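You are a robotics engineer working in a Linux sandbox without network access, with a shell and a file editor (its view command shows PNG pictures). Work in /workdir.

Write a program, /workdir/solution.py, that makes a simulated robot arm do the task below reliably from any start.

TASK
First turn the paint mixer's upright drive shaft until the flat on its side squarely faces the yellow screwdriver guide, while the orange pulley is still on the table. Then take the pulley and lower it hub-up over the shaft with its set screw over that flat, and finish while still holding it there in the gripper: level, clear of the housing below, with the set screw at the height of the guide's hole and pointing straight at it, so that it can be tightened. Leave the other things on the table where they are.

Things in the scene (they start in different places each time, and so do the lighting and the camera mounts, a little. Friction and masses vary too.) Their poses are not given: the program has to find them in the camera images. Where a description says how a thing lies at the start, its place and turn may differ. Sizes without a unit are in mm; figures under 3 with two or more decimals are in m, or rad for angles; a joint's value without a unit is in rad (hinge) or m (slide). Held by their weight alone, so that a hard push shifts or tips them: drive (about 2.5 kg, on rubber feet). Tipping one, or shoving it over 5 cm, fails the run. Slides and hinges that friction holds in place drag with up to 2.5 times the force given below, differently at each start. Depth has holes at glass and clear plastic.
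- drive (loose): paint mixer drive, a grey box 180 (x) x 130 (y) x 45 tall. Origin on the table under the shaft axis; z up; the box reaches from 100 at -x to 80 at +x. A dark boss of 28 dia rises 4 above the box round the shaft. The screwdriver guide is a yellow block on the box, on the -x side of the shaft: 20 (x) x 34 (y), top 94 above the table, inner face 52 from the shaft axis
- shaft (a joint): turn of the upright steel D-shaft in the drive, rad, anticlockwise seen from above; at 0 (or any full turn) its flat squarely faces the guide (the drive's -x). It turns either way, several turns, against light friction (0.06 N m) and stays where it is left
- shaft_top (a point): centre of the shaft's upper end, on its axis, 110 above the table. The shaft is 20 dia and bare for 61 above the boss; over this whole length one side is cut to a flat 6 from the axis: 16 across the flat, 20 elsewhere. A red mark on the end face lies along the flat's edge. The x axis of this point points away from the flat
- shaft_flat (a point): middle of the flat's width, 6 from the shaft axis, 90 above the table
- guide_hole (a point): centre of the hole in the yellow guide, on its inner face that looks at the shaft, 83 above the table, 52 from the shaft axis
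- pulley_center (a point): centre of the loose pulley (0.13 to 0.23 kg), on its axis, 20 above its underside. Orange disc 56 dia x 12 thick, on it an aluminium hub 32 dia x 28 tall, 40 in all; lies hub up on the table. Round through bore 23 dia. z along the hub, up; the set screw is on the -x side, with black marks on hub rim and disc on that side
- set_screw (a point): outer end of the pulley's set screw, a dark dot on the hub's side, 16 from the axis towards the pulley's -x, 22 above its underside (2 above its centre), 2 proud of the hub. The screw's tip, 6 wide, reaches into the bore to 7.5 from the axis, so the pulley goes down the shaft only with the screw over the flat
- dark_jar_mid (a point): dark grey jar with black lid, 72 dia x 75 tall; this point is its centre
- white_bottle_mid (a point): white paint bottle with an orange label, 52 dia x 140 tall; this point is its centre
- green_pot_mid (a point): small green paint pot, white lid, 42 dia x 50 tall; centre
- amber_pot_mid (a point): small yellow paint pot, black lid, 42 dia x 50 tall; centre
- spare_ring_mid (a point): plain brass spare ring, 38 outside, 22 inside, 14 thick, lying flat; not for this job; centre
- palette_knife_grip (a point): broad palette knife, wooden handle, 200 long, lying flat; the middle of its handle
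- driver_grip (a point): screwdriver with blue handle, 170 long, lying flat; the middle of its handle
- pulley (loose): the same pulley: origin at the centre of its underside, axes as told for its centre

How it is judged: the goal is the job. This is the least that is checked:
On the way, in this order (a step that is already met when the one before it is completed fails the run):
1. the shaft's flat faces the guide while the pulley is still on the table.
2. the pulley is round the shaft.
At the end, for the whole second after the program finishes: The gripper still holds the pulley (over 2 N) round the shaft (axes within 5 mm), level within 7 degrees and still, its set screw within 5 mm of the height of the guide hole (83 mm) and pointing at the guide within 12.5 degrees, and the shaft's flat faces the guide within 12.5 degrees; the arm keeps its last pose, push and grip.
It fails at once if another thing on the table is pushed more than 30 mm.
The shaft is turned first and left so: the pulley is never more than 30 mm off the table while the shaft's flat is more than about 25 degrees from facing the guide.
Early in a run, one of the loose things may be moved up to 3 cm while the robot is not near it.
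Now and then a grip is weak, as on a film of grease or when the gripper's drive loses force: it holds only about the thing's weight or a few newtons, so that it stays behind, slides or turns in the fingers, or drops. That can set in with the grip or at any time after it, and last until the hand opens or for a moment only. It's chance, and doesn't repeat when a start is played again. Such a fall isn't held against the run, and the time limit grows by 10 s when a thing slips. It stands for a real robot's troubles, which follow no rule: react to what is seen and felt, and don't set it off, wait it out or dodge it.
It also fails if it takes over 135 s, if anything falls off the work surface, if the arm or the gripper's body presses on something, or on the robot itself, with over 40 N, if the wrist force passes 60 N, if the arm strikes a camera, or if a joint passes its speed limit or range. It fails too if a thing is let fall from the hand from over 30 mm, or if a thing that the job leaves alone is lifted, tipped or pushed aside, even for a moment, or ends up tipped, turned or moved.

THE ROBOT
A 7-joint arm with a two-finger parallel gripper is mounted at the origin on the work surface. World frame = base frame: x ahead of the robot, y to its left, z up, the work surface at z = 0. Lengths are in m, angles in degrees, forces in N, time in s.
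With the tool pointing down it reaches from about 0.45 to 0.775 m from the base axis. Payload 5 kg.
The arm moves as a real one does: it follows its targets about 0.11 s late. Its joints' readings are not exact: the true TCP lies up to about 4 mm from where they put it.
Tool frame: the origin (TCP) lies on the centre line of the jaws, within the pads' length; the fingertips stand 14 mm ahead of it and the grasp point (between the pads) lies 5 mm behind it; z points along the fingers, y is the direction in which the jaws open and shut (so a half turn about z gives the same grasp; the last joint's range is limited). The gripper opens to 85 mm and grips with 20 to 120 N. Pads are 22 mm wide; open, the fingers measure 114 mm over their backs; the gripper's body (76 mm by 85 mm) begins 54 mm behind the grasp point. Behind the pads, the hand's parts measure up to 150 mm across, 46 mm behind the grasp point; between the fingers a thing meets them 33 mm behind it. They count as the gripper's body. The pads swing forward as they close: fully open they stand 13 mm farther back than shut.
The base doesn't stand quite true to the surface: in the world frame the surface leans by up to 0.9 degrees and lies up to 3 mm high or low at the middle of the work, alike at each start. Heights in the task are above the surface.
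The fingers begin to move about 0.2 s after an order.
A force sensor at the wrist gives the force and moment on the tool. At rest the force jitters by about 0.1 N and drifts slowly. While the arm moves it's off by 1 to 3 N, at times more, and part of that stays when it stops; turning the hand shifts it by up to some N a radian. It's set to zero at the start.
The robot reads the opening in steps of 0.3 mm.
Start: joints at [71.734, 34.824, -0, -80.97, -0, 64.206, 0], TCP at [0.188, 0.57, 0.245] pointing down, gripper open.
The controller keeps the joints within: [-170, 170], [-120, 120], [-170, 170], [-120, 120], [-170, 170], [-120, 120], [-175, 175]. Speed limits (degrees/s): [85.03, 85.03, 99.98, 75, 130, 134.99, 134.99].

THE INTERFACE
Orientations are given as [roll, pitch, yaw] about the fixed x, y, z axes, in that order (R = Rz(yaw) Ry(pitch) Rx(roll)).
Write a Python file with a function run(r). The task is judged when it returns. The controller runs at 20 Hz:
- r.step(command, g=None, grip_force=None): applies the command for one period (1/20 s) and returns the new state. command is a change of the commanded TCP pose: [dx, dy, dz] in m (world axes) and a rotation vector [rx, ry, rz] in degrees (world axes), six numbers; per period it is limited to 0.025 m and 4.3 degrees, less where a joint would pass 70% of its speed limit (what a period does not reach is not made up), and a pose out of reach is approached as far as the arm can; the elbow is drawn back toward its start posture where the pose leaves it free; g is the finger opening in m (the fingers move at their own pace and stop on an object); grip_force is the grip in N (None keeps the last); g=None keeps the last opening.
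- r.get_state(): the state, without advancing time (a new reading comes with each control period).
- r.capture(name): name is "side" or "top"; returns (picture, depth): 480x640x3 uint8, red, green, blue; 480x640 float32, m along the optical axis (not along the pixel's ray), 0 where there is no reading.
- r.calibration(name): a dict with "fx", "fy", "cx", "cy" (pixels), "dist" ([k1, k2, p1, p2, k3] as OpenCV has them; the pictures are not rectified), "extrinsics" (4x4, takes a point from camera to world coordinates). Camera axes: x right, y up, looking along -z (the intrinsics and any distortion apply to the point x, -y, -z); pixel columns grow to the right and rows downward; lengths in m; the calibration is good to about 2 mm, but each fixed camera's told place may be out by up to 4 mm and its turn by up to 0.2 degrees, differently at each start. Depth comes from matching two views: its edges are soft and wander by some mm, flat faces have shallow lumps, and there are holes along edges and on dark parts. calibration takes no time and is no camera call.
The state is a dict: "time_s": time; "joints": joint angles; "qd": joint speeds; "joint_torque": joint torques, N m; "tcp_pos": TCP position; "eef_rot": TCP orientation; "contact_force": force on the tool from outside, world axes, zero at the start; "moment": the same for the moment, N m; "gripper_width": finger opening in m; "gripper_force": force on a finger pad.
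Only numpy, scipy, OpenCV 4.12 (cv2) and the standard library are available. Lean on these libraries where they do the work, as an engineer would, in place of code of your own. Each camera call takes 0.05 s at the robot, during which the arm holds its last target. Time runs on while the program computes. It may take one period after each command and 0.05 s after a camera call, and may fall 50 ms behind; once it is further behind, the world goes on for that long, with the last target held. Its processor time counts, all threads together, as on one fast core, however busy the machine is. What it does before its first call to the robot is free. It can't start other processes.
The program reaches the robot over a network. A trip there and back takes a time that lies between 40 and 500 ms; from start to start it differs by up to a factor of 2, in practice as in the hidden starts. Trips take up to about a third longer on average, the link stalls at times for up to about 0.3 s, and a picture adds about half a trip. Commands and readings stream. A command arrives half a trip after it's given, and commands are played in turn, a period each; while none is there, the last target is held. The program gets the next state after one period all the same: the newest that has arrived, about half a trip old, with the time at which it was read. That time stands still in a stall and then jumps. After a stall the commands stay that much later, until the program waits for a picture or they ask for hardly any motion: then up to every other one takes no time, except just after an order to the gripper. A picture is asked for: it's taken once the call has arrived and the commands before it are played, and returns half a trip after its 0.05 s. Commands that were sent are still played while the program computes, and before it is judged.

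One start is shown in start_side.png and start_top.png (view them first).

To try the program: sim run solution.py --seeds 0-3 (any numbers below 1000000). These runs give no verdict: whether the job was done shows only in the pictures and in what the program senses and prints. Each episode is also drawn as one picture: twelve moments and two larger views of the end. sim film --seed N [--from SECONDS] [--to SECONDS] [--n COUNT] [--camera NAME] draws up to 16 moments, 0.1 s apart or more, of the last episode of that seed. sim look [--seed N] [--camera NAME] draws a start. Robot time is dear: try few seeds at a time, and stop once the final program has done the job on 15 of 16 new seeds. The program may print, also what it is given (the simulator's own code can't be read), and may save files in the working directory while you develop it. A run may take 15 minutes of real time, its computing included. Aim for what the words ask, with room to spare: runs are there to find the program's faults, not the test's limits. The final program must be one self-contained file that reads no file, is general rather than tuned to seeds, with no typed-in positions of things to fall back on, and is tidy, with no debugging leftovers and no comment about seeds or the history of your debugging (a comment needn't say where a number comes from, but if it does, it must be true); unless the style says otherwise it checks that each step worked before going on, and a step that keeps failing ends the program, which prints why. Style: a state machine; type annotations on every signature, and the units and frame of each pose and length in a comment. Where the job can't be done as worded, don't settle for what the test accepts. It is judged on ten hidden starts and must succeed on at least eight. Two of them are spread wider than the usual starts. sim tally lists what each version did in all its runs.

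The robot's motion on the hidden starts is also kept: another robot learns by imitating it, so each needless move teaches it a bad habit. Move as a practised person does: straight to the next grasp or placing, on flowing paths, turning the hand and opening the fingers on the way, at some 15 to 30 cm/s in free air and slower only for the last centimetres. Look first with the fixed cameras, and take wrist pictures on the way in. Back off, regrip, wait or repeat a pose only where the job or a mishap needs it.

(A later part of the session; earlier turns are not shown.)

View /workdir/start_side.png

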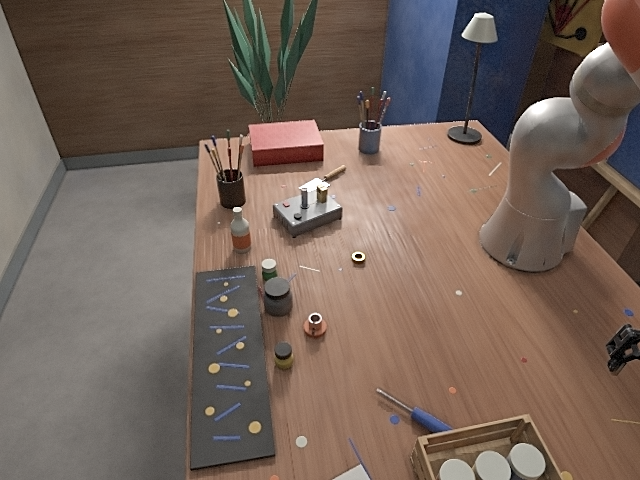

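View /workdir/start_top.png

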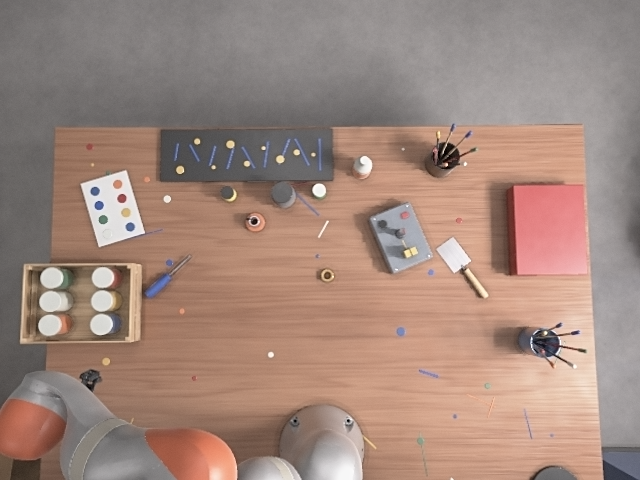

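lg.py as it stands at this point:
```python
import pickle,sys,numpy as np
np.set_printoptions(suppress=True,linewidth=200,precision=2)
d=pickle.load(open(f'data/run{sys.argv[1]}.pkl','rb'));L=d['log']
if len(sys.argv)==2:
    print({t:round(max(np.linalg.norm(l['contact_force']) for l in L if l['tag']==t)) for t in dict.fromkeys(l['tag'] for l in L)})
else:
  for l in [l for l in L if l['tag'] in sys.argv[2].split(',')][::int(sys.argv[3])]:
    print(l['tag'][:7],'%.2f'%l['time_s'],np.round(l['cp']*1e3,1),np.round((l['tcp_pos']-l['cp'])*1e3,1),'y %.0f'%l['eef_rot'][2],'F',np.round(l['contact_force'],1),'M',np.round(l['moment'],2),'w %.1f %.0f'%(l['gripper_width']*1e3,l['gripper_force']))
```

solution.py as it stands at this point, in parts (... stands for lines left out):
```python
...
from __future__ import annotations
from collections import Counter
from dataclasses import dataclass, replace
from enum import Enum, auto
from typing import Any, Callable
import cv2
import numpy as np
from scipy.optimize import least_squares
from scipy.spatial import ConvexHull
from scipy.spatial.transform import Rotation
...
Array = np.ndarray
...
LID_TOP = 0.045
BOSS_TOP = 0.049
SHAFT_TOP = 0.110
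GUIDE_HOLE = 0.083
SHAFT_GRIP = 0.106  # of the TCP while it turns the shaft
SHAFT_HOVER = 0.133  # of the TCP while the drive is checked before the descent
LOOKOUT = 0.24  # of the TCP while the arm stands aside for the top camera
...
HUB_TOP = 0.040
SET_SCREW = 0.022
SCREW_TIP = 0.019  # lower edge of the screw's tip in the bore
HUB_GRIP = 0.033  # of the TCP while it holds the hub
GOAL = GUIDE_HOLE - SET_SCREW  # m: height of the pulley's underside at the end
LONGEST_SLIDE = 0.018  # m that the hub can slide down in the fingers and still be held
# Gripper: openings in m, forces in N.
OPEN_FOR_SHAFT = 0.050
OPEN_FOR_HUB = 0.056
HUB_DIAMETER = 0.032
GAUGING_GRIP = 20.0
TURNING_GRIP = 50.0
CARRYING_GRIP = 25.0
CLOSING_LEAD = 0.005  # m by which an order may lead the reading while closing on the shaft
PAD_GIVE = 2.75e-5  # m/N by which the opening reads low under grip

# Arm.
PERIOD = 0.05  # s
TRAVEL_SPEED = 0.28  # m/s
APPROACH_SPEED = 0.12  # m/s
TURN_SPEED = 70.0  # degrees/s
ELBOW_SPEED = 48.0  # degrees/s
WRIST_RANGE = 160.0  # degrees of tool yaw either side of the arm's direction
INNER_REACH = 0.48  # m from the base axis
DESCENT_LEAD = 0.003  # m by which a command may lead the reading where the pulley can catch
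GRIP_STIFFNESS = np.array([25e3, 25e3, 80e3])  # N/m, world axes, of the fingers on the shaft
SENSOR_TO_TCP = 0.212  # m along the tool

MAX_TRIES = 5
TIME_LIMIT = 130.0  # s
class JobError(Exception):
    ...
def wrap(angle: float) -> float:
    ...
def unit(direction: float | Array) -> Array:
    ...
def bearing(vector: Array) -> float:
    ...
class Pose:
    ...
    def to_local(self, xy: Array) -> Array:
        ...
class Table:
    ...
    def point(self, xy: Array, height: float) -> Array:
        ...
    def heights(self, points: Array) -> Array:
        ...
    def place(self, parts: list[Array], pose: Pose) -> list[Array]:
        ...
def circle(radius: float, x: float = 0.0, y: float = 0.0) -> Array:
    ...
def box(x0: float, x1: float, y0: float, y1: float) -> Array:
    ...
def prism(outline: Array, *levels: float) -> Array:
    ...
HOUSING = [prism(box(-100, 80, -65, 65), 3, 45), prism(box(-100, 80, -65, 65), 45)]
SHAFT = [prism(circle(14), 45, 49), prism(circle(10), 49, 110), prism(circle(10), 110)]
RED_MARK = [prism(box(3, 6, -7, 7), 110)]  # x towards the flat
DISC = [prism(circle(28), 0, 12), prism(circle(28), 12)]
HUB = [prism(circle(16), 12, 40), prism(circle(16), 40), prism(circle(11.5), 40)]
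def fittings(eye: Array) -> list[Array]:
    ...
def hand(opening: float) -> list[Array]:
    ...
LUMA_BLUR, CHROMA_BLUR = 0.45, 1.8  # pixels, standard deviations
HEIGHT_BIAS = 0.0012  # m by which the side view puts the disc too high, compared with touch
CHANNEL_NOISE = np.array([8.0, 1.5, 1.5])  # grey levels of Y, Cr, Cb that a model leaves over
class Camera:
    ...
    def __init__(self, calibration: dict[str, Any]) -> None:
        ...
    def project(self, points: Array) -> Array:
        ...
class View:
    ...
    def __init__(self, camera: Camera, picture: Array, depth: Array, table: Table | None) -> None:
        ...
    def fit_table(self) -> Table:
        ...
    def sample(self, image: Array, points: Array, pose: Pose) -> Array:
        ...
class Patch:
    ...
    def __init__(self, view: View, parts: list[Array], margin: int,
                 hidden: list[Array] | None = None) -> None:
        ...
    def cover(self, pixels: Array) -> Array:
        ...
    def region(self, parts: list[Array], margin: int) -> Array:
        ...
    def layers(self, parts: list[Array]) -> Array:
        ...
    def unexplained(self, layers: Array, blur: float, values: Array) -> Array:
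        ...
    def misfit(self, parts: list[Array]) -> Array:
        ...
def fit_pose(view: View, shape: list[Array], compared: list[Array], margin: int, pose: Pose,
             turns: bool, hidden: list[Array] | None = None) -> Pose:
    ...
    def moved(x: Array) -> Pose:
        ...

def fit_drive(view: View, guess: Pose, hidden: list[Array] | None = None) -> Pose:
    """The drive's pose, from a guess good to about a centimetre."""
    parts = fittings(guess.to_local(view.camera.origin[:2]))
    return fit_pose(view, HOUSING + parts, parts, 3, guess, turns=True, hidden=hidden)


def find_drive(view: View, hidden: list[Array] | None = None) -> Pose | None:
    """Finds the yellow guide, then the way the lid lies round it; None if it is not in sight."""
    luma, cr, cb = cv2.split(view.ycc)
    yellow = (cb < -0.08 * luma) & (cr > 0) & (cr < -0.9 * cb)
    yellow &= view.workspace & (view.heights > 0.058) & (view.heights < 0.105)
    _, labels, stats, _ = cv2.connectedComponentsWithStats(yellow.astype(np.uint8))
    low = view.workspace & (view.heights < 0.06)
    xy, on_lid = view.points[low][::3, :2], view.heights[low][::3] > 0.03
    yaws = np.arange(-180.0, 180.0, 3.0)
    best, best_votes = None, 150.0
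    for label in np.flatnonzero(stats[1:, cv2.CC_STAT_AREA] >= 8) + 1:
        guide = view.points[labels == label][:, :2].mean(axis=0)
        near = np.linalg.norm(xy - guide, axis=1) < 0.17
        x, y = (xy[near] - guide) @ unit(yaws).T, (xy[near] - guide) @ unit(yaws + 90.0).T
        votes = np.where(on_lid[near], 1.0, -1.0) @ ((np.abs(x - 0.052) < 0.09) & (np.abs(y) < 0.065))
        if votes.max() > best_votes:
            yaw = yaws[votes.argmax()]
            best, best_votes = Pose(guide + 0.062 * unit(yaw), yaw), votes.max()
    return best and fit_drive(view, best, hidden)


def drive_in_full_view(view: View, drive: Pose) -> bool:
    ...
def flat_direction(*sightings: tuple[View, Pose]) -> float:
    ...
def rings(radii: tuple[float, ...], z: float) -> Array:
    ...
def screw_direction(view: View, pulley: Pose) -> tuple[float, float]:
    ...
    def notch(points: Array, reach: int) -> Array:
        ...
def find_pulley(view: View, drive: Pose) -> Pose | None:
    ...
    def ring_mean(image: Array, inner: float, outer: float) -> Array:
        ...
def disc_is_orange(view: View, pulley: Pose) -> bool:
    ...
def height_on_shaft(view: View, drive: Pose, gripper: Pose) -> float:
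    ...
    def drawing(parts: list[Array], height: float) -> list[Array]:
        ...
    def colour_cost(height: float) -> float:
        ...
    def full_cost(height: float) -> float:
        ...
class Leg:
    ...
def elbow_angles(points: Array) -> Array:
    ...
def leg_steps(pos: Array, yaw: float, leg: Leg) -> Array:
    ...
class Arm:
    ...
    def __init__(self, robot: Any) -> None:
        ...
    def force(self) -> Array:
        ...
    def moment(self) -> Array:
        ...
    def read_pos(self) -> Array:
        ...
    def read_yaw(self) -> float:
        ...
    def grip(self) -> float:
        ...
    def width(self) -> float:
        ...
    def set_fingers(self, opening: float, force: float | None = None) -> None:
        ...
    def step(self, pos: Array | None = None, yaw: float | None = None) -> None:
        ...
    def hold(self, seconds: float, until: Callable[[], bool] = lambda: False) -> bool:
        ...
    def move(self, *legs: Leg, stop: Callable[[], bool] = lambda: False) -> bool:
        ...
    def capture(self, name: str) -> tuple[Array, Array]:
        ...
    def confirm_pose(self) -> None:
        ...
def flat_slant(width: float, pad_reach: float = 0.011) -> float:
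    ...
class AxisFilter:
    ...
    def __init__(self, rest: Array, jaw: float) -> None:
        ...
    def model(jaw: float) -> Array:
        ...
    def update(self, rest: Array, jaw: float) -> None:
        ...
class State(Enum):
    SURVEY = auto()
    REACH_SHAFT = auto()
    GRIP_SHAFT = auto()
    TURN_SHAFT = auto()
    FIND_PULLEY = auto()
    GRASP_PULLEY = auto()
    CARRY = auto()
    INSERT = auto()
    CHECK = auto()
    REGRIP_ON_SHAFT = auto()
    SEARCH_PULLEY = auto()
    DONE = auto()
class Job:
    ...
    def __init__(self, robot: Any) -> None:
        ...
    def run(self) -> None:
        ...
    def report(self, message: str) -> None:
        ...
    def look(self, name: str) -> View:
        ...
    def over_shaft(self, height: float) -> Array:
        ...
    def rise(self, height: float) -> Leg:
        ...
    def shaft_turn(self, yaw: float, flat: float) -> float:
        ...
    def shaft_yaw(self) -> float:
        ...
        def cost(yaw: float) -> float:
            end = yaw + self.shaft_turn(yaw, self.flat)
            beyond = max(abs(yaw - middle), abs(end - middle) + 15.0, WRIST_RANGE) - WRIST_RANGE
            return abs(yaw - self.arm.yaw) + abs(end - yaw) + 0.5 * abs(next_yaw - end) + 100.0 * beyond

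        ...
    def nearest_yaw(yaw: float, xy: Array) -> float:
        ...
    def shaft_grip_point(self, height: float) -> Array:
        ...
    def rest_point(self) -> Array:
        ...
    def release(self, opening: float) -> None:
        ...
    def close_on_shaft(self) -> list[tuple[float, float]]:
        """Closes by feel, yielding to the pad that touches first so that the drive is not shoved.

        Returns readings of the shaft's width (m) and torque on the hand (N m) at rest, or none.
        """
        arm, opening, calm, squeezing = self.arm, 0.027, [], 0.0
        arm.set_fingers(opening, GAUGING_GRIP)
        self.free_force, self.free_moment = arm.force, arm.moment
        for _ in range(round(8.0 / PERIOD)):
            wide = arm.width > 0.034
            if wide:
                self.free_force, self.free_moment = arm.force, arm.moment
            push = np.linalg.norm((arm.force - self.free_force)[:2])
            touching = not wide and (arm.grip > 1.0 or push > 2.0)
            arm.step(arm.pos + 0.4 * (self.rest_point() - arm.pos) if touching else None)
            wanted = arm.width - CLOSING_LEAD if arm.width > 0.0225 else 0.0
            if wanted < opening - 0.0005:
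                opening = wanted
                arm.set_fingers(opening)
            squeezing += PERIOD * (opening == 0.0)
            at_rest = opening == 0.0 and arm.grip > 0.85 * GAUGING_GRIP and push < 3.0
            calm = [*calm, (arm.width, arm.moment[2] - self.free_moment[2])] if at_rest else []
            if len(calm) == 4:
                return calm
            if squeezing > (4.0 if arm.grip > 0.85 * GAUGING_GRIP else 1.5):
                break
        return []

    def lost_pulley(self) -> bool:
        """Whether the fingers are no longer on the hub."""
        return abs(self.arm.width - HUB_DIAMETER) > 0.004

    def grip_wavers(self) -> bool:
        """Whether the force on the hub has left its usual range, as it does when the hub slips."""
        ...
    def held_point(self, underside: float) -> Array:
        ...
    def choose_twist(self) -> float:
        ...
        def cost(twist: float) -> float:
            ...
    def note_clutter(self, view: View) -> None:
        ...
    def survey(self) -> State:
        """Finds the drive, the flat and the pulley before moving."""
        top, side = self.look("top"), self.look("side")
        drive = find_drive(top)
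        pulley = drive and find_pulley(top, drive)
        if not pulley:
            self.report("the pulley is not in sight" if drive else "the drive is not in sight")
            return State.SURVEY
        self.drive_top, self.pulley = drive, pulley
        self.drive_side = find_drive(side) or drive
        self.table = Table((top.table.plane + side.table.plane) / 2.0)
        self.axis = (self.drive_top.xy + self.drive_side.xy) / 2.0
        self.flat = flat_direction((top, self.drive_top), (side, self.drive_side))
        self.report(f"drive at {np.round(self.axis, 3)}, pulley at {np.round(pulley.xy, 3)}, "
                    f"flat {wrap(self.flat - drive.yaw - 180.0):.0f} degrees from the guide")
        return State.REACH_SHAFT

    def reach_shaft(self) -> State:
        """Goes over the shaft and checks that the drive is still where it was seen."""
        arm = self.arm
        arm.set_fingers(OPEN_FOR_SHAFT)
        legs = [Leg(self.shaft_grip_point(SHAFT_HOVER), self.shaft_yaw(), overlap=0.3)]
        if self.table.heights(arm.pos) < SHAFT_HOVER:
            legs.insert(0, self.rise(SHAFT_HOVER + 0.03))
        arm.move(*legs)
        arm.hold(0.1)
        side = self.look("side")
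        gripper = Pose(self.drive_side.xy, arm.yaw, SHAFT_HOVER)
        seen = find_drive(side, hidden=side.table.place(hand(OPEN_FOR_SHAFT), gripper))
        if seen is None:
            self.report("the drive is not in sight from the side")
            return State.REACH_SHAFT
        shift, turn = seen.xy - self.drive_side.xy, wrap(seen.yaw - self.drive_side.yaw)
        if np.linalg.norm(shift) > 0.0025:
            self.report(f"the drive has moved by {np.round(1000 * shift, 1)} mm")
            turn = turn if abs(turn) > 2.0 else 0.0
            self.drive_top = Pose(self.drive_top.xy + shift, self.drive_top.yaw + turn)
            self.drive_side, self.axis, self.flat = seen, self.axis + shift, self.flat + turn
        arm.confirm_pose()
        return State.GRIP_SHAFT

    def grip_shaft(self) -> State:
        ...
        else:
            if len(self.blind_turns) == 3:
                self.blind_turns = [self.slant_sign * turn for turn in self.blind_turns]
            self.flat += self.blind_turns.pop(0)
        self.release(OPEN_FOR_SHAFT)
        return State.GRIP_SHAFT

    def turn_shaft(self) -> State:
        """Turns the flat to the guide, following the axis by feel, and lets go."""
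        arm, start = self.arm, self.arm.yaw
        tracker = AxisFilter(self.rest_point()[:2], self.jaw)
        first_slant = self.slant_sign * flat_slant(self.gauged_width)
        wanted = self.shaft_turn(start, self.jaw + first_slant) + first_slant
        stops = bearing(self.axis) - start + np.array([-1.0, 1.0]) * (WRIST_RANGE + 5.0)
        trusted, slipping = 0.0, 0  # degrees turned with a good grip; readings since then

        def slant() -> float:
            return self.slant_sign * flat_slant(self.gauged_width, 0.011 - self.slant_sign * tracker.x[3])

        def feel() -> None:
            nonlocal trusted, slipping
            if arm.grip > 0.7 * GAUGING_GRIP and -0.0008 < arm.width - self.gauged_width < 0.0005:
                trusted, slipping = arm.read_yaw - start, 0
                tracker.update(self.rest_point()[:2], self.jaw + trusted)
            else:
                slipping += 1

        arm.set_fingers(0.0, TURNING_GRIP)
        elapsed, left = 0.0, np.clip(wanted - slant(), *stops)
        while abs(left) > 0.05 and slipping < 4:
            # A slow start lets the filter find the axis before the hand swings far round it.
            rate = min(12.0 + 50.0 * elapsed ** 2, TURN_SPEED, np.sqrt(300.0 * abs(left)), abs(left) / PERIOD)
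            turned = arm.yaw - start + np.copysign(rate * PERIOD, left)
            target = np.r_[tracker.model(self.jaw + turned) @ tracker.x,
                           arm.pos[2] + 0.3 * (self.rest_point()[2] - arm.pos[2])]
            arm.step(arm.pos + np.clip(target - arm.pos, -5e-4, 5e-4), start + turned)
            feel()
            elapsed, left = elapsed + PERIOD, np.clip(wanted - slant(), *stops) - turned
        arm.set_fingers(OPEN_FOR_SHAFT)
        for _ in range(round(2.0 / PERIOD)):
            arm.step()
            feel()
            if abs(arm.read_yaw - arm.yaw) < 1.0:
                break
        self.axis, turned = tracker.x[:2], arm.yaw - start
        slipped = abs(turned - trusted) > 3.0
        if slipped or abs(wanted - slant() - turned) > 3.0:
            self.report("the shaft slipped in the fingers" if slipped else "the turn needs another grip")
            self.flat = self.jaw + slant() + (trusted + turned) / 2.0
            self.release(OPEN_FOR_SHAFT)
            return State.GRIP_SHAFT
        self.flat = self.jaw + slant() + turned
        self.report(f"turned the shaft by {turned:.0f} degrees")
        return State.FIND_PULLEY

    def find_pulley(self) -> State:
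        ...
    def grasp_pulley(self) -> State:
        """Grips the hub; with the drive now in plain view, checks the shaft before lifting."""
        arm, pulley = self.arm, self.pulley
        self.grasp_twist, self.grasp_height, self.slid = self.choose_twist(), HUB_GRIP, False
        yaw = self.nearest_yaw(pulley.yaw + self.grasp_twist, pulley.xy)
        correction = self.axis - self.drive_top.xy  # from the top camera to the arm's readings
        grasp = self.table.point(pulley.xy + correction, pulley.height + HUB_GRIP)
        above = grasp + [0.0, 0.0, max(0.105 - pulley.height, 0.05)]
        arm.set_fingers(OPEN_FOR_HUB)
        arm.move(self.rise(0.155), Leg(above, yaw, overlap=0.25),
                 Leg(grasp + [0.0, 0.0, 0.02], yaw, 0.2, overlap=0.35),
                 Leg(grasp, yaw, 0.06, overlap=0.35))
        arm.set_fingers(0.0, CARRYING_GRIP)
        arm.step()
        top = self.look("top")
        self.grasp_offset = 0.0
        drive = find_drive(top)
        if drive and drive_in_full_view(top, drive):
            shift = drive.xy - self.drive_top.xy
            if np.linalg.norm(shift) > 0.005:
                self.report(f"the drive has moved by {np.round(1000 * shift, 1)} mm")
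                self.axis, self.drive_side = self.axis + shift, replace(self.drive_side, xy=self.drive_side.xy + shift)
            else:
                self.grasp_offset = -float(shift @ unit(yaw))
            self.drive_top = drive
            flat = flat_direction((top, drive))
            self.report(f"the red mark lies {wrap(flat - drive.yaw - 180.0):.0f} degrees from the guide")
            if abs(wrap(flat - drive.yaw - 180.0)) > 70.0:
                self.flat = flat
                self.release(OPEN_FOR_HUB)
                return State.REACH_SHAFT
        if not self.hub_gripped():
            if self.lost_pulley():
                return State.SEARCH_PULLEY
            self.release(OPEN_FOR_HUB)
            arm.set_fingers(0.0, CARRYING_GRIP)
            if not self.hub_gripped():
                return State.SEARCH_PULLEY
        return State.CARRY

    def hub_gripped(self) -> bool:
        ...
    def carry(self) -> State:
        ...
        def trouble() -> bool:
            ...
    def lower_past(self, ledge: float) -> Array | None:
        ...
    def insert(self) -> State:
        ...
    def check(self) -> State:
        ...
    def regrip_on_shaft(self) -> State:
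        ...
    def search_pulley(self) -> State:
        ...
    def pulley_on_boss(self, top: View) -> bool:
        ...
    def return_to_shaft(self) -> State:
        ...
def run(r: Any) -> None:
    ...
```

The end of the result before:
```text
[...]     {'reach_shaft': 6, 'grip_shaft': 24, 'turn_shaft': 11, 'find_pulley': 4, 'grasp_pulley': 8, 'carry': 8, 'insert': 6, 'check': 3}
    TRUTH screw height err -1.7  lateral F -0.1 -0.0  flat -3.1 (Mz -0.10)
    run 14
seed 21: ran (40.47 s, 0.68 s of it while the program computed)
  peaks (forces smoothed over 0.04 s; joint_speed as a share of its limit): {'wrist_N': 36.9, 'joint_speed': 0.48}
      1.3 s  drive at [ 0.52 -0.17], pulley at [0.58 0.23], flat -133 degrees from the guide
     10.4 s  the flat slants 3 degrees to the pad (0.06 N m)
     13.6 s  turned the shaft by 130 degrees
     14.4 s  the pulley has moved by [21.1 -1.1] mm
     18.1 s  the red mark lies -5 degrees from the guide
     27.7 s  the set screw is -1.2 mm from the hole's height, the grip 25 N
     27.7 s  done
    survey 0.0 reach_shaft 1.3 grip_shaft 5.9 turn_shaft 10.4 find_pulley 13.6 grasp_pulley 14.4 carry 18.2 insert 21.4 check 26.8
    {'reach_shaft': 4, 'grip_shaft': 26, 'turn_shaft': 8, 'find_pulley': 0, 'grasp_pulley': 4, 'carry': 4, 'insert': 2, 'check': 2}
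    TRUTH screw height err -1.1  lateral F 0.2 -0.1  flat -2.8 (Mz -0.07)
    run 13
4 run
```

```bash
cd /workdir; python3 lg.py 15 grip_shaft 1 | tail -70 | cut -c9-; python3 lg.py 14 grip_shaft 2 | tail -24| cut -c9-;python3 - <<'E'
import pickle
d=pickle.load(open(f'/workdir/data/run15.pkl','rb'));print([(round(l['time_s'],1),round(l['tcp_pos'][2]*1e3),round(l['gripper_force']),round(l['gripper_width']*1e3,1)) for l in d['log'] if l['tag'] in('carry','insert')][::3])
E
```

```text
6.01 [523.4 112.7  99.8] [ 0.2  0.1 16.3] y -42 F [1.8 0.5 0.6] M [-0.    0.   -0.06] w 49.9 0
6.08 [523.4 112.7  99.8] [-0.   0.   9.4] y -42 F [ 1.2  0.3 -2.1] M [-0.    0.01 -0.06] w 49.9 0
6.13 [523.4 112.7  99.8] [-0.   0.   6.2] y -42 F [ 1.3  0.1 -0.1] M [ 0.   -0.01 -0.05] w 49.9 0
6.18 [523.4 112.7  99.8] [-0.  -0.1  3.5] y -42 F [ 1.4  0.4 -0.8] M [-0.   -0.01 -0.06] w 49.9 0
6.23 [523.4 112.7  99.8] [-0.1 -0.   1.5] y -42 F [ 1.5  0.5 -1.5] M [-0.   -0.01 -0.05] w 49.9 0
6.28 [523.4 112.7  99.8] [-0.1  0.   0.6] y -42 F [ 1.4  0.4 -0.7] M [-0.   -0.   -0.05] w 49.9 0
6.33 [523.4 112.7  99.8] [-0.1 -0.   0.2] y -42 F [ 1.4  0.1 -0.3] M [-0.   -0.   -0.05] w 49.9 0
6.38 [523.4 112.7  99.8] [-0.1  0.   0. ] y -42 F [ 1.6  0.1 -0.2] M [-0.   -0.   -0.06] w 49.9 0
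6.42 [523.4 112.7  99.8] [0. 0. 0.] y -42 F [1.7 0.1 0.1] M [ 0.   -0.01 -0.06] w 47.6 0
6.46 [523.4 112.7  99.8] [0. 0. 0.] y -42 F [ 1.6  0.  -0.1] M [-0.    0.   -0.06] w 43.0 0
6.51 [523.4 112.7  99.8] [-0. -0. -0.] y -42 F [ 1.5  0.2 -0. ] M [-0.01 -0.   -0.06] w 35.6 0
6.58 [523.4 112.7  99.8] [-0.  0.  0.] y -42 F [1.7 0.1 0. ] M [-0.   -0.01 -0.06] w 27.3 0
6.62 [523.4 112.7  99.8] [-0.  0.  0.] y -42 F [ 1.7  0.1 -0. ] M [-0.01  0.   -0.05] w 27.0 0
6.68 [523.4 112.7  99.8] [-0. -0.  0.] y -42 F [ 1.6  0.1 -0. ] M [ 0.   -0.01 -0.05] w 27.0 0
6.73 [523.4 112.7  99.8] [0.1 0.  0. ] y -42 F [ 1.6  0.1 -0. ] M [-0.   -0.   -0.05] w 27.0 0
6.77 [523.4 112.7  99.8] [0.  0.1 0. ] y -42 F [1.7 0.2 0. ] M [-0.   -0.01 -0.05] w 27.0 0
6.82 [523.4 112.7  99.8] [0. 0. 0.] y -42 F [1.8 0.2 0.1] M [-0.   -0.   -0.05] w 27.0 0
6.88 [523.4 112.7  99.8] [ 0. -0. -0.] y -42 F [1.7 0.1 0.1] M [-0.   -0.   -0.05] w 27.0 0
6.92 [523.4 112.7  99.8] [-0.  0. -0.] y -42 F [ 1.7  0.1 -0. ] M [-0.    0.   -0.05] w 27.0 0
6.92 [523.4 112.7  99.8] [-0. -0. -0.] y -42 F [1.7 0.1 0.1] M [-0.    0.   -0.06] w 27.0 0
6.97 [523.4 112.7  99.8] [0.  0.1 0. ] y -42 F [ 1.6  0.2 -0. ] M [ 0.01 -0.01 -0.05] w 27.0 0
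7.08 [523.4 112.7  99.8] [-0.  0.  0.] y -42 F [1.7 0.  0.1] M [ 0.   -0.01 -0.05] w 27.0 0
7.10 [523.4 112.7  99.8] [-0.  0.  0.] y -42 F [1.7 0.2 0.1] M [ 0.   -0.   -0.06] w 27.0 0
7.15 [523.4 112.7  99.8] [-0.  0. -0.] y -42 F [1.4 0.2 0. ] M [ 0.   -0.   -0.06] w 27.0 0
7.22 [523.4 112.7  99.8] [0. 0. 0.] y -42 F [1.6 0.1 0.2] M [-0.   -0.01 -0.05] w 27.0 0
7.28 [523.4 112.7  99.8] [-0.3 -0.2 -0. ] y -42 F [-16.6 -19.5  21.8] M [-4.15  3.74  0.04] w 23.8 13
7.33 [522.9 112.3  99.9] [-0.4 -0.4 -0.1] y -42 F [-11.1 -12.6  17. ] M [-2.6   2.74  0.01] w 22.7 9
7.37 [522.6 112.   99.9] [-0.  -0.  -0.1] y -42 F [-11.  -12.2  16.5] M [-2.63  2.71  0.  ] w 22.4 9
7.42 [522.4 111.8 100. ] [ 0.2  0.2 -0.1] y -42 F [-10.9 -12.2  16.3] M [-2.64  2.7   0.01] w 22.4 9
7.47 [522.3 111.6 100. ] [ 0.3  0.3 -0.1] y -42 F [-10.8 -12.1  16.2] M [-2.64  2.7   0.  ] w 22.4 9
7.53 [522.2 111.5 100. ] [ 0.4  0.4 -0.2] y -42 F [-10.7 -12.2  16.1] M [-2.63  2.69  0.  ] w 22.4 9
7.58 [522.2 111.5 100. ] [ 0.4  0.4 -0.2] y -42 F [-10.7 -12.1  16.1] M [-2.63  2.69  0.  ] w 22.4 9
7.62 [522.1 111.5 100. ] [ 0.4  0.4 -0.2] y -42 F [-10.9 -12.1  16. ] M [-2.63  2.69  0.01] w 22.4 9
7.68 [522.1 111.5 100. ] [ 0.5  0.5 -0.2] y -42 F [-10.8 -12.1  16.1] M [-2.63  2.68  0.01] w 22.4 9
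7.73 [522.1 111.5 100. ] [ 0.5  0.4 -0.2] y -42 F [-10.8 -12.2  16. ] M [-2.62  2.68  0.01] w 22.4 9
7.76 [522.1 111.4 100. ] [ 0.5  0.5 -0.2] y -42 F [-10.8 -12.1  16. ] M [-2.62  2.68  0.  ] w 22.4 9
7.81 [522.1 111.4 100. ] [ 0.4  0.5 -0.2] y -42 F [-10.2 -11.6  15.3] M [-2.55  2.58  0.  ] w 22.4 8
7.87 [522.1 111.4 100. ] [ 0.4  0.3 -0.1] y -42 F [-7.3 -8.8 11.3] M [-1.9   1.94 -0.01] w 22.4 6
7.92 [522.1 111.4 100. ] [ 0.2  0.2 -0. ] y -42 F [-4.3 -5.8  7.2] M [-1.24  1.27 -0.02] w 22.4 4
7.98 [522.1 111.4 100. ] [-0.2 -0.2 -0. ] y -42 F [-13.  -16.7  17. ] M [-3.38  3.06  0.04] w 19.8 10
8.03 [521.7 111.1 100. ] [-0.3 -0.3 -0. ] y -42 F [-13.6 -16.2  18.7] M [-3.41  3.22  0.03] w 18.4 11
8.08 [521.4 110.7 100.1] [-0.1 -0.1 -0.1] y -42 F [-12.2 -14.3  16.9] M [-3.06  2.96  0.02] w 18.1 10
8.13 [521.1 110.4 100.1] [ 0.1  0.2 -0.1] y -42 F [-11.9 -13.9  16.1] M [-2.99  2.86  0.02] w 18.1 10
8.14 [521.  110.2 100.1] [ 0.4  0.3 -0.1] y -42 F [-11.8 -13.8  16.2] M [-2.98  2.85  0.02] w 18.1 10
8.18 [520.9 110.2 100.2] [ 0.4  0.4 -0.2] y -42 F [-11.5 -13.6  16. ] M [-2.94  2.81  0.02] w 18.1 10
8.26 [520.8 110.1 100.2] [ 0.5  0.4 -0.1] y -42 F [-11.3 -13.5  15.8] M [-2.9   2.75  0.02] w 18.1 9
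8.32 [520.8 110.  100.2] [ 0.4  0.5 -0.2] y -42 F [-11.3 -13.3  15.9] M [-2.87  2.75  0.01] w 18.1 9
8.37 [520.8 110.  100.2] [ 0.5  0.5 -0.1] y -42 F [-11.2 -13.3  15.9] M [-2.85  2.73  0.02] w 18.1 9
8.42 [520.8 110.  100.2] [ 0.5  0.5 -0.2] y -42 F [-11.1 -13.1  15.9] M [-2.83  2.72  0.01] w 18.1 9
8.47 [520.8 110.  100.2] [ 0.5  0.5 -0.2] y -42 F [-11.1 -13.1  15.7] M [-2.82  2.72  0.02] w 18.1 9
8.53 [520.8 110.  100.2] [ 0.5  0.5 -0.1] y -42 F [-10.1 -12.1  14.5] M [-2.62  2.52  0.01] w 18.1 9
8.57 [520.7 110.  100.2] [ 0.4  0.4 -0.2] y -42 F [ -8.2 -10.1  11.9] M [-2.18  2.1   0.  ] w 18.1 7
8.62 [520.7 110.  100.1] [ 0.2  0.2 -0.1] y -42 F [-15.  -17.3  18.3] M [-3.84  3.45  0.04] w 16.6 12
8.67 [520.5 109.8 100.2] [ 0.1  0.1 -0.1] y -42 F [-7.5 -8.  11.4] M [-1.72  1.87  0.03] w 16.1 21
8.72 [520.4 109.7 100.2] [ 0.2  0.2 -0. ] y -42 F [-5.4 -6.6  8.6] M [-1.4   1.43  0.03] w 16.1 20
8.78 [520.4 109.7 100.2] [ 0.2  0.1 -0. ] y -42 F [-4.3 -5.5  7.2] M [-1.21  1.23  0.02] w 16.1 20
8.82 [520.4 109.6 100.2] [ 0.2  0.2 -0. ] y -42 F [-3.6 -4.8  6.6] M [-1.07  1.09  0.02] w 16.1 20
8.88 [520.4 109.6 100.2] [0.2 0.1 0. ] y -42 F [-3.2 -4.5  6.1] M [-0.97  1.02  0.02] w 16.1 20
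8.93 [520.4 109.6 100.2] [ 0.2  0.1 -0.1] y -42 F [-2.9 -4.3  6. ] M [-0.94  0.97  0.02] w 16.1 20
8.96 [520.4 109.6 100.2] [ 0.2  0.2 -0.1] y -42 F [-2.8 -4.2  5.9] M [-0.92  0.95  0.02] w 16.1 20
8.98 [520.3 109.6 100.2] [ 0.2  0.2 -0. ] y -42 F [-2.8 -4.1  5.9] M [-0.91  0.94  0.02] w 16.1 19
9.08 [520.4 109.6 100.2] [ 0.1  0.2 -0.1] y -42 F [-2.6 -4.1  6. ] M [-0.9   0.9   0.02] w 16.1 19
9.12 [520.3 109.6 100.2] [ 0.2  0.2 -0. ] y -42 F [-2.6 -4.   6.1] M [-0.9   0.9   0.02] w 16.1 19
9.17 [520.3 109.6 100.2] [ 0.1  0.2 -0.1] y -42 F [-2.1 -3.5  5.7] M [-0.8   0.82  0.02] w 16.1 19
9.22 [520.3 109.6 100.2] [ 0.1  0.1 -0. ] y -42 F [-0.9 -2.1  3.6] M [-0.49  0.5   0.02] w 16.1 19
9.28 [520.3 109.6 100.2] [0.1 0.  0. ] y -42 F [ 0.3 -1.3  2.3] M [-0.32  0.3   0.02] w 16.1 19
9.33 [520.3 109.6 100.2] [0.  0.1 0. ] y -42 F [ 1.  -0.7  1.2] M [-0.22  0.15  0.02] w 16.1 19
9.38 [520.3 109.6 100.2] [0. 0. 0.] y -42 F [ 1.3 -0.6  0.6] M [-0.15  0.09  0.01] w 16.1 19
9.43 [520.4 109.6 100.2] [-0.  0. -0.] y -42 F [ 1.4 -0.3  0.1] M [-0.11  0.06  0.02] w 16.1 19
9.47 [520.3 109.6 100.2] [0. 0. 0.] y -42 F [ 1.5 -0.3 -0. ] M [-0.08  0.04  0.01] w 16.1 19
6.17 [583.9  77.9 104.7] [-0. -0.  0.] y 70 F [ 0.2  0.1 -0. ] M [ 0. -0.  0.] w 49.4 0
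6.28 [583.9  77.9 104.7] [-0. -0.  0.] y 70 F [ 0.1  0.1 -0.1] M [-0. -0.  0.] w 34.2 0
6.38 [583.9  77.9 104.7] [-0.  0.  0.] y 70 F [0.2 0.  0. ] M [-0.01 -0.    0.  ] w 27.0 0
6.46 [583.9  77.9 104.7] [ 0.  0. -0.] y 70 F [0.1 0.  0. ] M [-0.   -0.    0.01] w 27.0 0
6.57 [583.9  77.9 104.7] [ 0. -0.  0.] y 70 F [ 0.2 -0.   0. ] M [-0.01  0.    0.  ] w 27.0 0
6.66 [583.9  77.9 104.7] [-0.  0.  0.] y 70 F [0.  0.1 0. ] M [-0.01  0.    0.  ] w 27.0 0
6.74 [583.9  77.9 104.7] [-0.  0.  0.] y 70 F [0.2 0.2 0. ] M [-0. -0. -0.] w 27.0 0
6.87 [583.9  77.9 104.7] [-0. -0. -0.] y 70 F [ 0.1 -0.   0.1] M [-0.   -0.01  0.  ] w 27.0 0
6.97 [583.9  77.9 104.7] [-0.  0.  0.] y 70 F [ 0.1  0.  -0. ] M [-0.01 -0.    0.  ] w 24.7 0
7.07 [583.9  77.9 104.7] [-0.  0.  0.] y 70 F [ 0.1  0.  -0. ] M [-0.01  0.    0.  ] w 22.1 0
7.17 [583.9  77.9 104.7] [0. 0. 0.] y 70 F [0.2 0.  0.1] M [-0.01  0.    0.  ] w 22.1 0
7.27 [583.9  77.9 104.7] [-0.  0.  0.] y 70 F [ 0.2  0.1 -0.1] M [-0.01 -0.   -0.  ] w 22.1 0
7.35 [583.9  77.9 104.7] [-0.  0.  0.] y 70 F [0.1 0.1 0. ] M [-0.01 -0.    0.01] w 22.1 0
7.45 [583.9  77.9 104.7] [0. 0. 0.] y 70 F [0.1 0.  0.1] M [-0.  0.  0.] w 22.1 0
7.57 [583.9  77.9 104.7] [ 0. -0.  0.] y 70 F [0.1 0.1 0.1] M [-0.01 -0.    0.  ] w 22.1 0
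7.67 [583.9  77.9 104.7] [-0.3  0.1  0. ] y 70 F [-18.8   6.9  12.5] M [ 1.51  3.99 -0.04] w 17.5 10
7.78 [583.3  78.1 104.8] [ 0.1 -0.  -0. ] y 70 F [-9.5  2.5  9.1] M [0.48 1.99 0.08] w 16.4 21
7.85 [583.1  78.2 104.8] [ 0.3 -0.1 -0.1] y 70 F [-9.5  2.5  9.1] M [0.48 1.99 0.08] w 16.4 21
7.97 [583.   78.2 104.8] [ 0.3 -0.1 -0.1] y 70 F [-9.5  2.5  9.1] M [0.48 1.99 0.08] w 16.4 21
8.07 [582.9  78.2 104.8] [ 0.4 -0.1 -0.1] y 70 F [-9.4  2.5  9.1] M [0.48 1.99 0.08] w 16.4 21
8.15 [582.9  78.2 104.8] [ 0.3 -0.1 -0.1] y 70 F [-8.8  2.4  8.7] M [0.46 1.89 0.08] w 16.4 21
8.28 [582.9  78.2 104.8] [ 0.2 -0.   0. ] y 70 F [-3.2  0.7  3.2] M [0.13 0.64 0.1 ] w 16.4 20
8.38 [582.9  78.2 104.8] [ 0.  -0.1 -0. ] y 70 F [-1.1  0.2  1. ] M [0.04 0.21 0.1 ] w 16.4 20
8.43 [582.9  78.2 104.8] [0. 0. 0.] y 70 F [-0.5  0.3  0.5] M [0.04 0.1  0.1 ] w 16.4 20
[(16.0, 28, 25, 30.4), (16.1, 28, 25, 30.4), (16.3, 28, 6, 30.7), (16.4, 28, 6, 30.7), (16.6, 30, 5, 30.7), (16.7, 39, 4, 30.7), (16.9, 46, 6, 30.7), (17.0, 48, 6, 30.4), (17.2, 48, 6, 30.4), (17.3, 48, 6, 30.4), (17.5, 48, 6, 30.4), (17.6, 49, 6, 30.4), (17.8, 63, 0, 14.6), (17.9, 87, 0, 0.0), (18.1, 115, 0, 0.0), (18.2, 140, 0, 0.0), (18.4, 156, 0, 0.0), (18.5, 160, 0, 0.0), (24.9, 28, 25, 30.4), (25.0, 28, 25, 30.4), (25.2, 28, 25, 30.4), (25.3, 28, 25, 30.4), (25.5, 33, 25, 30.4), (25.6, 47, 25, 30.4), (25.8, 72, 25, 30.4), (25.9, 102, 25, 30.4), (26.1, 131, 25, 30.4), (26.2, 149, 25, 30.4), (26.4, 161, 25, 30.4), (26.5, 162, 25, 30.4), (26.7, 162, 25, 30.4), (26.8, 162, 25, 30.4), (26.9, 162, 25, 30.4), (27.1, 159, 27, 30.1), (27.3, 152, 32, 30.1), (27.4, 145, 32, 30.1), (27.6, 144, 32, 30.1), (27.7, 144, 32, 30.1), (27.9, 144, 32, 30.1), (28.0, 144, 32, 30.1), (28.2, 142, 32, 30.1), (28.3, 141, 32, 30.1), (28.5, 141, 32, 30.1), (28.6, 141, 32, 30.1), (28.8, 140, 32, 30.1), (28.9, 139, 32, 30.1), (29.1, 138, 32, 30.1), (29.2, 138, 32, 30.1), (29.4, 138, 32, 30.1), (29.5, 137, 32, 30.1), (29.7, 136, 32, 30.1), (29.8, 136, 32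, 30.1), (30.0, 135, 32, 30.1), (30.1, 135, 32, 30.1), (30.3, 134, 32, 30.1), (30.4, 134, 32, 30.1), (30.6, 133, 32, 30.1), (30.7, 132, 32, 30.1), (30.9, 132, 32, 30.1), (31.0, 131, 32, 30.1), (31.2, 131, 32, 30.1), (31.3, 130, 32, 30.1), (31.5, 129, 32, 30.1), (31.6, 129, 32, 30.1), (31.8, 128, 32, 30.1), (31.9, 128, 32, 30.1), (32.1, 127, 32, 30.1), (32.2, 127, 32, 30.1), (32.4, 126, 32, 30.1), (32.5, 126, 32, 30.1), (32.7, 125, 32, 30.1), (32.8, 125, 32, 30.1), (33.0, 124, 32, 30.1), (33.1, 123, 32, 30.1), (33.3, 123, 32, 30.1), (33.4, 122, 32, 30.1), (33.6, 122, 32, 30.1), (33.7, 121, 32, 30.1), (33.9, 121, 32, 30.1), (34.0, 120, 32, 30.1), (34.2, 120, 32, 30.1), (34.3, 119, 32, 30.1), (34.5, 119, 32, 30.1), (34.6, 118, 32, 30.1), (34.8, 118, 32, 30.1), (34.9, 117, 32, 30.1), (35.1, 117, 32, 30.1), (35.2, 116, 32, 30.1), (35.4, 115, 32, 30.1), (35.5, 115, 32, 30.1), (35.7, 114, 32, 30.1), (35.8, 114, 32, 30.1), (36.0, 113, 32, 30.1), (36.1, 113, 32, 30.1), (36.3, 110, 32, 30.1)]
```

```bash
cd /workdir; python3 - <<'E'
s=open('solution.py').read()
def rep(a,b):
    global s
    assert s.count(a)==1,(s.count(a),a);s=s.replace(a,b)
def between(a,b,new):
    global s
    i=s.index(a);j=s.index(b,i);s=s[:i]+new+s[j:]
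rep("CLOSING_LEAD = 0.005  # m by which an order may lead the reading while closing on the shaft","CLOSING_SPEED = 0.009  # m/s of opening over the last millimetres onto the shaft")
rep("WRIST_RANGE = 160.0","WRIST_RANGE = 150.0")
rep("(WRIST_RANGE + 5.0)","(WRIST_RANGE + 12.0)")
rep("abs(end - middle) + 15.0","abs(end - middle) + 10.0")
between("        arm, opening, calm, squeezing =","    def lost_pulley",'''        arm, opening, calm, squeezing = self.arm, 0.029, [], 0.0
        arm.set_fingers(opening, GAUGING_GRIP)
        self.free_force, self.free_moment = arm.force, arm.moment
        while len(calm) < 4:
            wide, firm = arm.width > 0.034, arm.grip > 0.85 * GAUGING_GRIP
            if squeezing > (4.5 if firm else 1.5):
                return []
            if wide:
                self.free_force, self.free_moment = arm.force, arm.moment
            push = np.linalg.norm((arm.force - self.free_force)[:2])
            calm = [*calm, (arm.width, arm.moment[2] - self.free_moment[2])] if firm and push < 3.0 else []
            touching = not wide and (arm.grip > 1.0 or push > 2.0)
            arm.step(arm.pos + 0.4 * (self.rest_point() - arm.pos) if touching else None)
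            if opening > 0.0:
                opening = opening - CLOSING_SPEED * PERIOD if opening > 0.016 else 0.0
                arm.set_fingers(opening)
            else:
                squeezing += PERIOD
        return calm

''')
rep('''def find_drive(view: View, hidden: list[Array] | None = None) -> Pose | None:
    """Finds the yellow guide, then the way the lid lies round it; None if it is not in sight."""
''','''def find_drive(view: View, known: Pose | None = None, hidden: list[Array] | None = None) -> Pose | None:
    """Finds the yellow guide, then the way the lid lies round it; None if it is not in sight.

    An earlier pose, if known, gives the fit a better start than the depth does.
    """
''')
rep("""            yaw = yaws[votes.argmax()]
""","""            yaw = yaws[votes.argmax()]
            yaw = known.yaw if known and abs(wrap(yaw - known.yaw)) < 15.0 else yaw
""")
rep("find_drive(side) or drive","find_drive(side, drive) or fit_drive(side, drive)")
rep("find_drive(side, hidden=side","find_drive(side, self.drive_side, side")
rep("""        drive = find_drive(top)
        if drive and drive_in""","""        drive = find_drive(top, self.drive_top)
        if drive and drive_in""")
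rep("abs(turn) > 2.0","abs(turn) > 3.0")
open('solution.py','w').write(s)
E
mk(){ (cat dev.py; echo "TRUTH=False"; cat) > $1; }
mk m_flat.py <<'E'
def setup(j,R):
    f=j.survey
    def g():
        s=f();j.flat+=75;return s
    j.survey=g;n=[0]
    def hook(g,f):
        if R.tag=='turn_shaft':
            n[0]+=1
            if n[0]==22: return .024,f
            if n[0]==34: return 0.,f
        if R.tag=='insert' and j.arm.pos[2]<.100 and n[0]<1000: n[0]=1000;return .035,f
        if 1000<=n[0]<1003: n[0]+=1
        elif n[0]==1003: n[0]=2000;return 0.,f
        return g,f
    R.hook=hook
TRUTH=True
E
mk m_hover.py <<'E'
def setup(j,R):
    n=[0]
    def hook(g,f):
        if R.tag=='insert' and n[0]==0: n[0]=1;return .036,f
        if 1<=n[0]<5: n[0]+=1
        elif n[0]==5: n[0]=6;return 0.,f
        return g,f
    R.hook=hook
E
mk m_mid.py <<'E'
def setup(j,R):
    n=[0]
    def hook(g,f):
        if R.tag=='carry' and n[0]==0 and np.linalg.norm(j.arm.pos[:2]-j.axis)<.25: n[0]=1;return .036,f
        if 1<=n[0]<5: n[0]+=1
        elif n[0]==5: n[0]=6;return 0.,f
        return g,f
    R.hook=hook
E
(sim run m_flat.py --seeds 18-18; sim run m_hover.py --seeds 24-24; sim run m_mid.py --seeds 25-25) | grep -v -e printed
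```

```text
seed 18: ran (55.26 s, 1.0 s of it while the program computed)
  peaks (forces smoothed over 0.04 s; joint_speed as a share of its limit): {'wrist_N': 41.58, 'joint_speed': 0.48}
      1.2 s  drive at [0.52 0.11], pulley at [ 0.59 -0.14], flat 84 degrees from the guide
      8.3 s  the flat slants -52 degrees to the pad (-0.04 N m)
     12.9 s  the flat slants -35 degrees to the pad (-0.10 N m)
     17.5 s  the flat slants 4 degrees to the pad (0.02 N m)
     19.9 s  the shaft slipped in the fingers
     23.6 s  the flat slants 14 degrees to the pad (0.13 N m)
     25.4 s  turned the shaft by -35 degrees
     26.2 s  the pulley has moved by [15.9 -0.5] mm
     29.3 s  the red mark lies 8 degrees from the guide
     38.6 s  the set screw is -14.7 mm from the hole's height, the grip 28 N
     42.2 s  the set screw is +0.8 mm from the hole's height, the grip 25 N
     42.2 s  done
    survey 0.0 reach_shaft 1.2 grip_shaft 5.1 grip_shaft 9.1 grip_shaft 13.8 turn_shaft 17.5 grip_shaft 20.3 turn_shaft 23.6 find_pulley 25.4 grasp_pulley 26.2 carry 29.4 insert 32.2 check 37.7 regrip_on_shaft 38.6 check 41.3
    {'reach_shaft': 5, 'grip_shaft': 31, 'turn_shaft': 26, 'find_pulley': 2, 'grasp_pulley': 6, 'carry': 5, 'insert': 3, 'check': 3, 'regrip_on_shaft': 40}
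    TRUTH screw height err -0.2  lateral F 0.0 -0.2  flat -2.9 (Mz -0.07)
    run 16
seed 18 drawn, picture: /workdir/pics/film_56_18.png
1 run
seed 24: ran (40.93 s, 0.91 s of it while the program computed)
  peaks (forces smoothed over 0.04 s; joint_speed as a share of its limit): {'wrist_N': 22.9, 'joint_speed': 0.51}
      1.0 s  drive at [0.63 0.26], pulley at [ 0.53 -0.28], flat -81 degrees from the guide
      7.8 s  the flat slants -11 degrees to the pad (-0.12 N m)
     10.3 s  turned the shaft by 92 degrees
     15.0 s  the drive has moved by [23.7 -1. ] mm
     15.0 s  the red mark lies 15 degrees from the guide
     16.7 s  no firm grip on the hub (31.4 mm, 34 N)
     19.0 s  no firm grip on the hub (31.3 mm, 33 N)
     22.9 s  found the pulley at [ 0.53 -0.28], 0 mm up
     26.0 s  the red mark lies 15 degrees from the guide
     30.8 s  the pulley slipped out over the shaft
     34.3 s  the pulley lies round the shaft
     39.3 s  the set screw is -1.2 mm from the hole's height, the grip 26 N
     39.3 s  done
    survey 0.0 reach_shaft 1.0 grip_shaft 4.6 turn_shaft 7.8 find_pulley 10.3 grasp_pulley 11.0 search_pulley 19.0 grasp_pulley 22.9 carry 26.1 insert 29.8 search_pulley 30.8 regrip_on_shaft 36.0 check 38.6
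    {'reach_shaft': 6, 'grip_shaft': 17, 'turn_shaft': 4, 'find_pulley': 0, 'grasp_pulley': 34, 'search_pulley': 12, 'carry': 20, 'insert': 2, 'regrip_on_shaft': 24, 'check': 2}
    run 17
seed 24 drawn, picture: /workdir/pics/film_57_24.png
1 run
seed 25: ran (27.24 s, 0.58 s of it while the program computed)
  peaks (forces smoothed over 0.04 s; joint_speed as a share of its limit): {'wrist_N': 17.25, 'joint_speed': 0.46}
      1.0 s  drive at [ 0.53 -0.21], pulley at [0.58 0.24], flat 71 degrees from the guide
      9.1 s  the flat slants 4 degrees to the pad (0.03 N m)
     11.5 s  turned the shaft by -75 degrees
     12.3 s  the pulley has moved by [-14.3  20.3] mm
     16.0 s  the red mark lies -1 degrees from the guide
     19.4 s  the pulley slipped out on the way
     25.7 s  stopped: the pulley is nowhere to be seen lying hub up
    run 18
seed 25 drawn, picture: /workdir/pics/film_58_25.png
1 run
```

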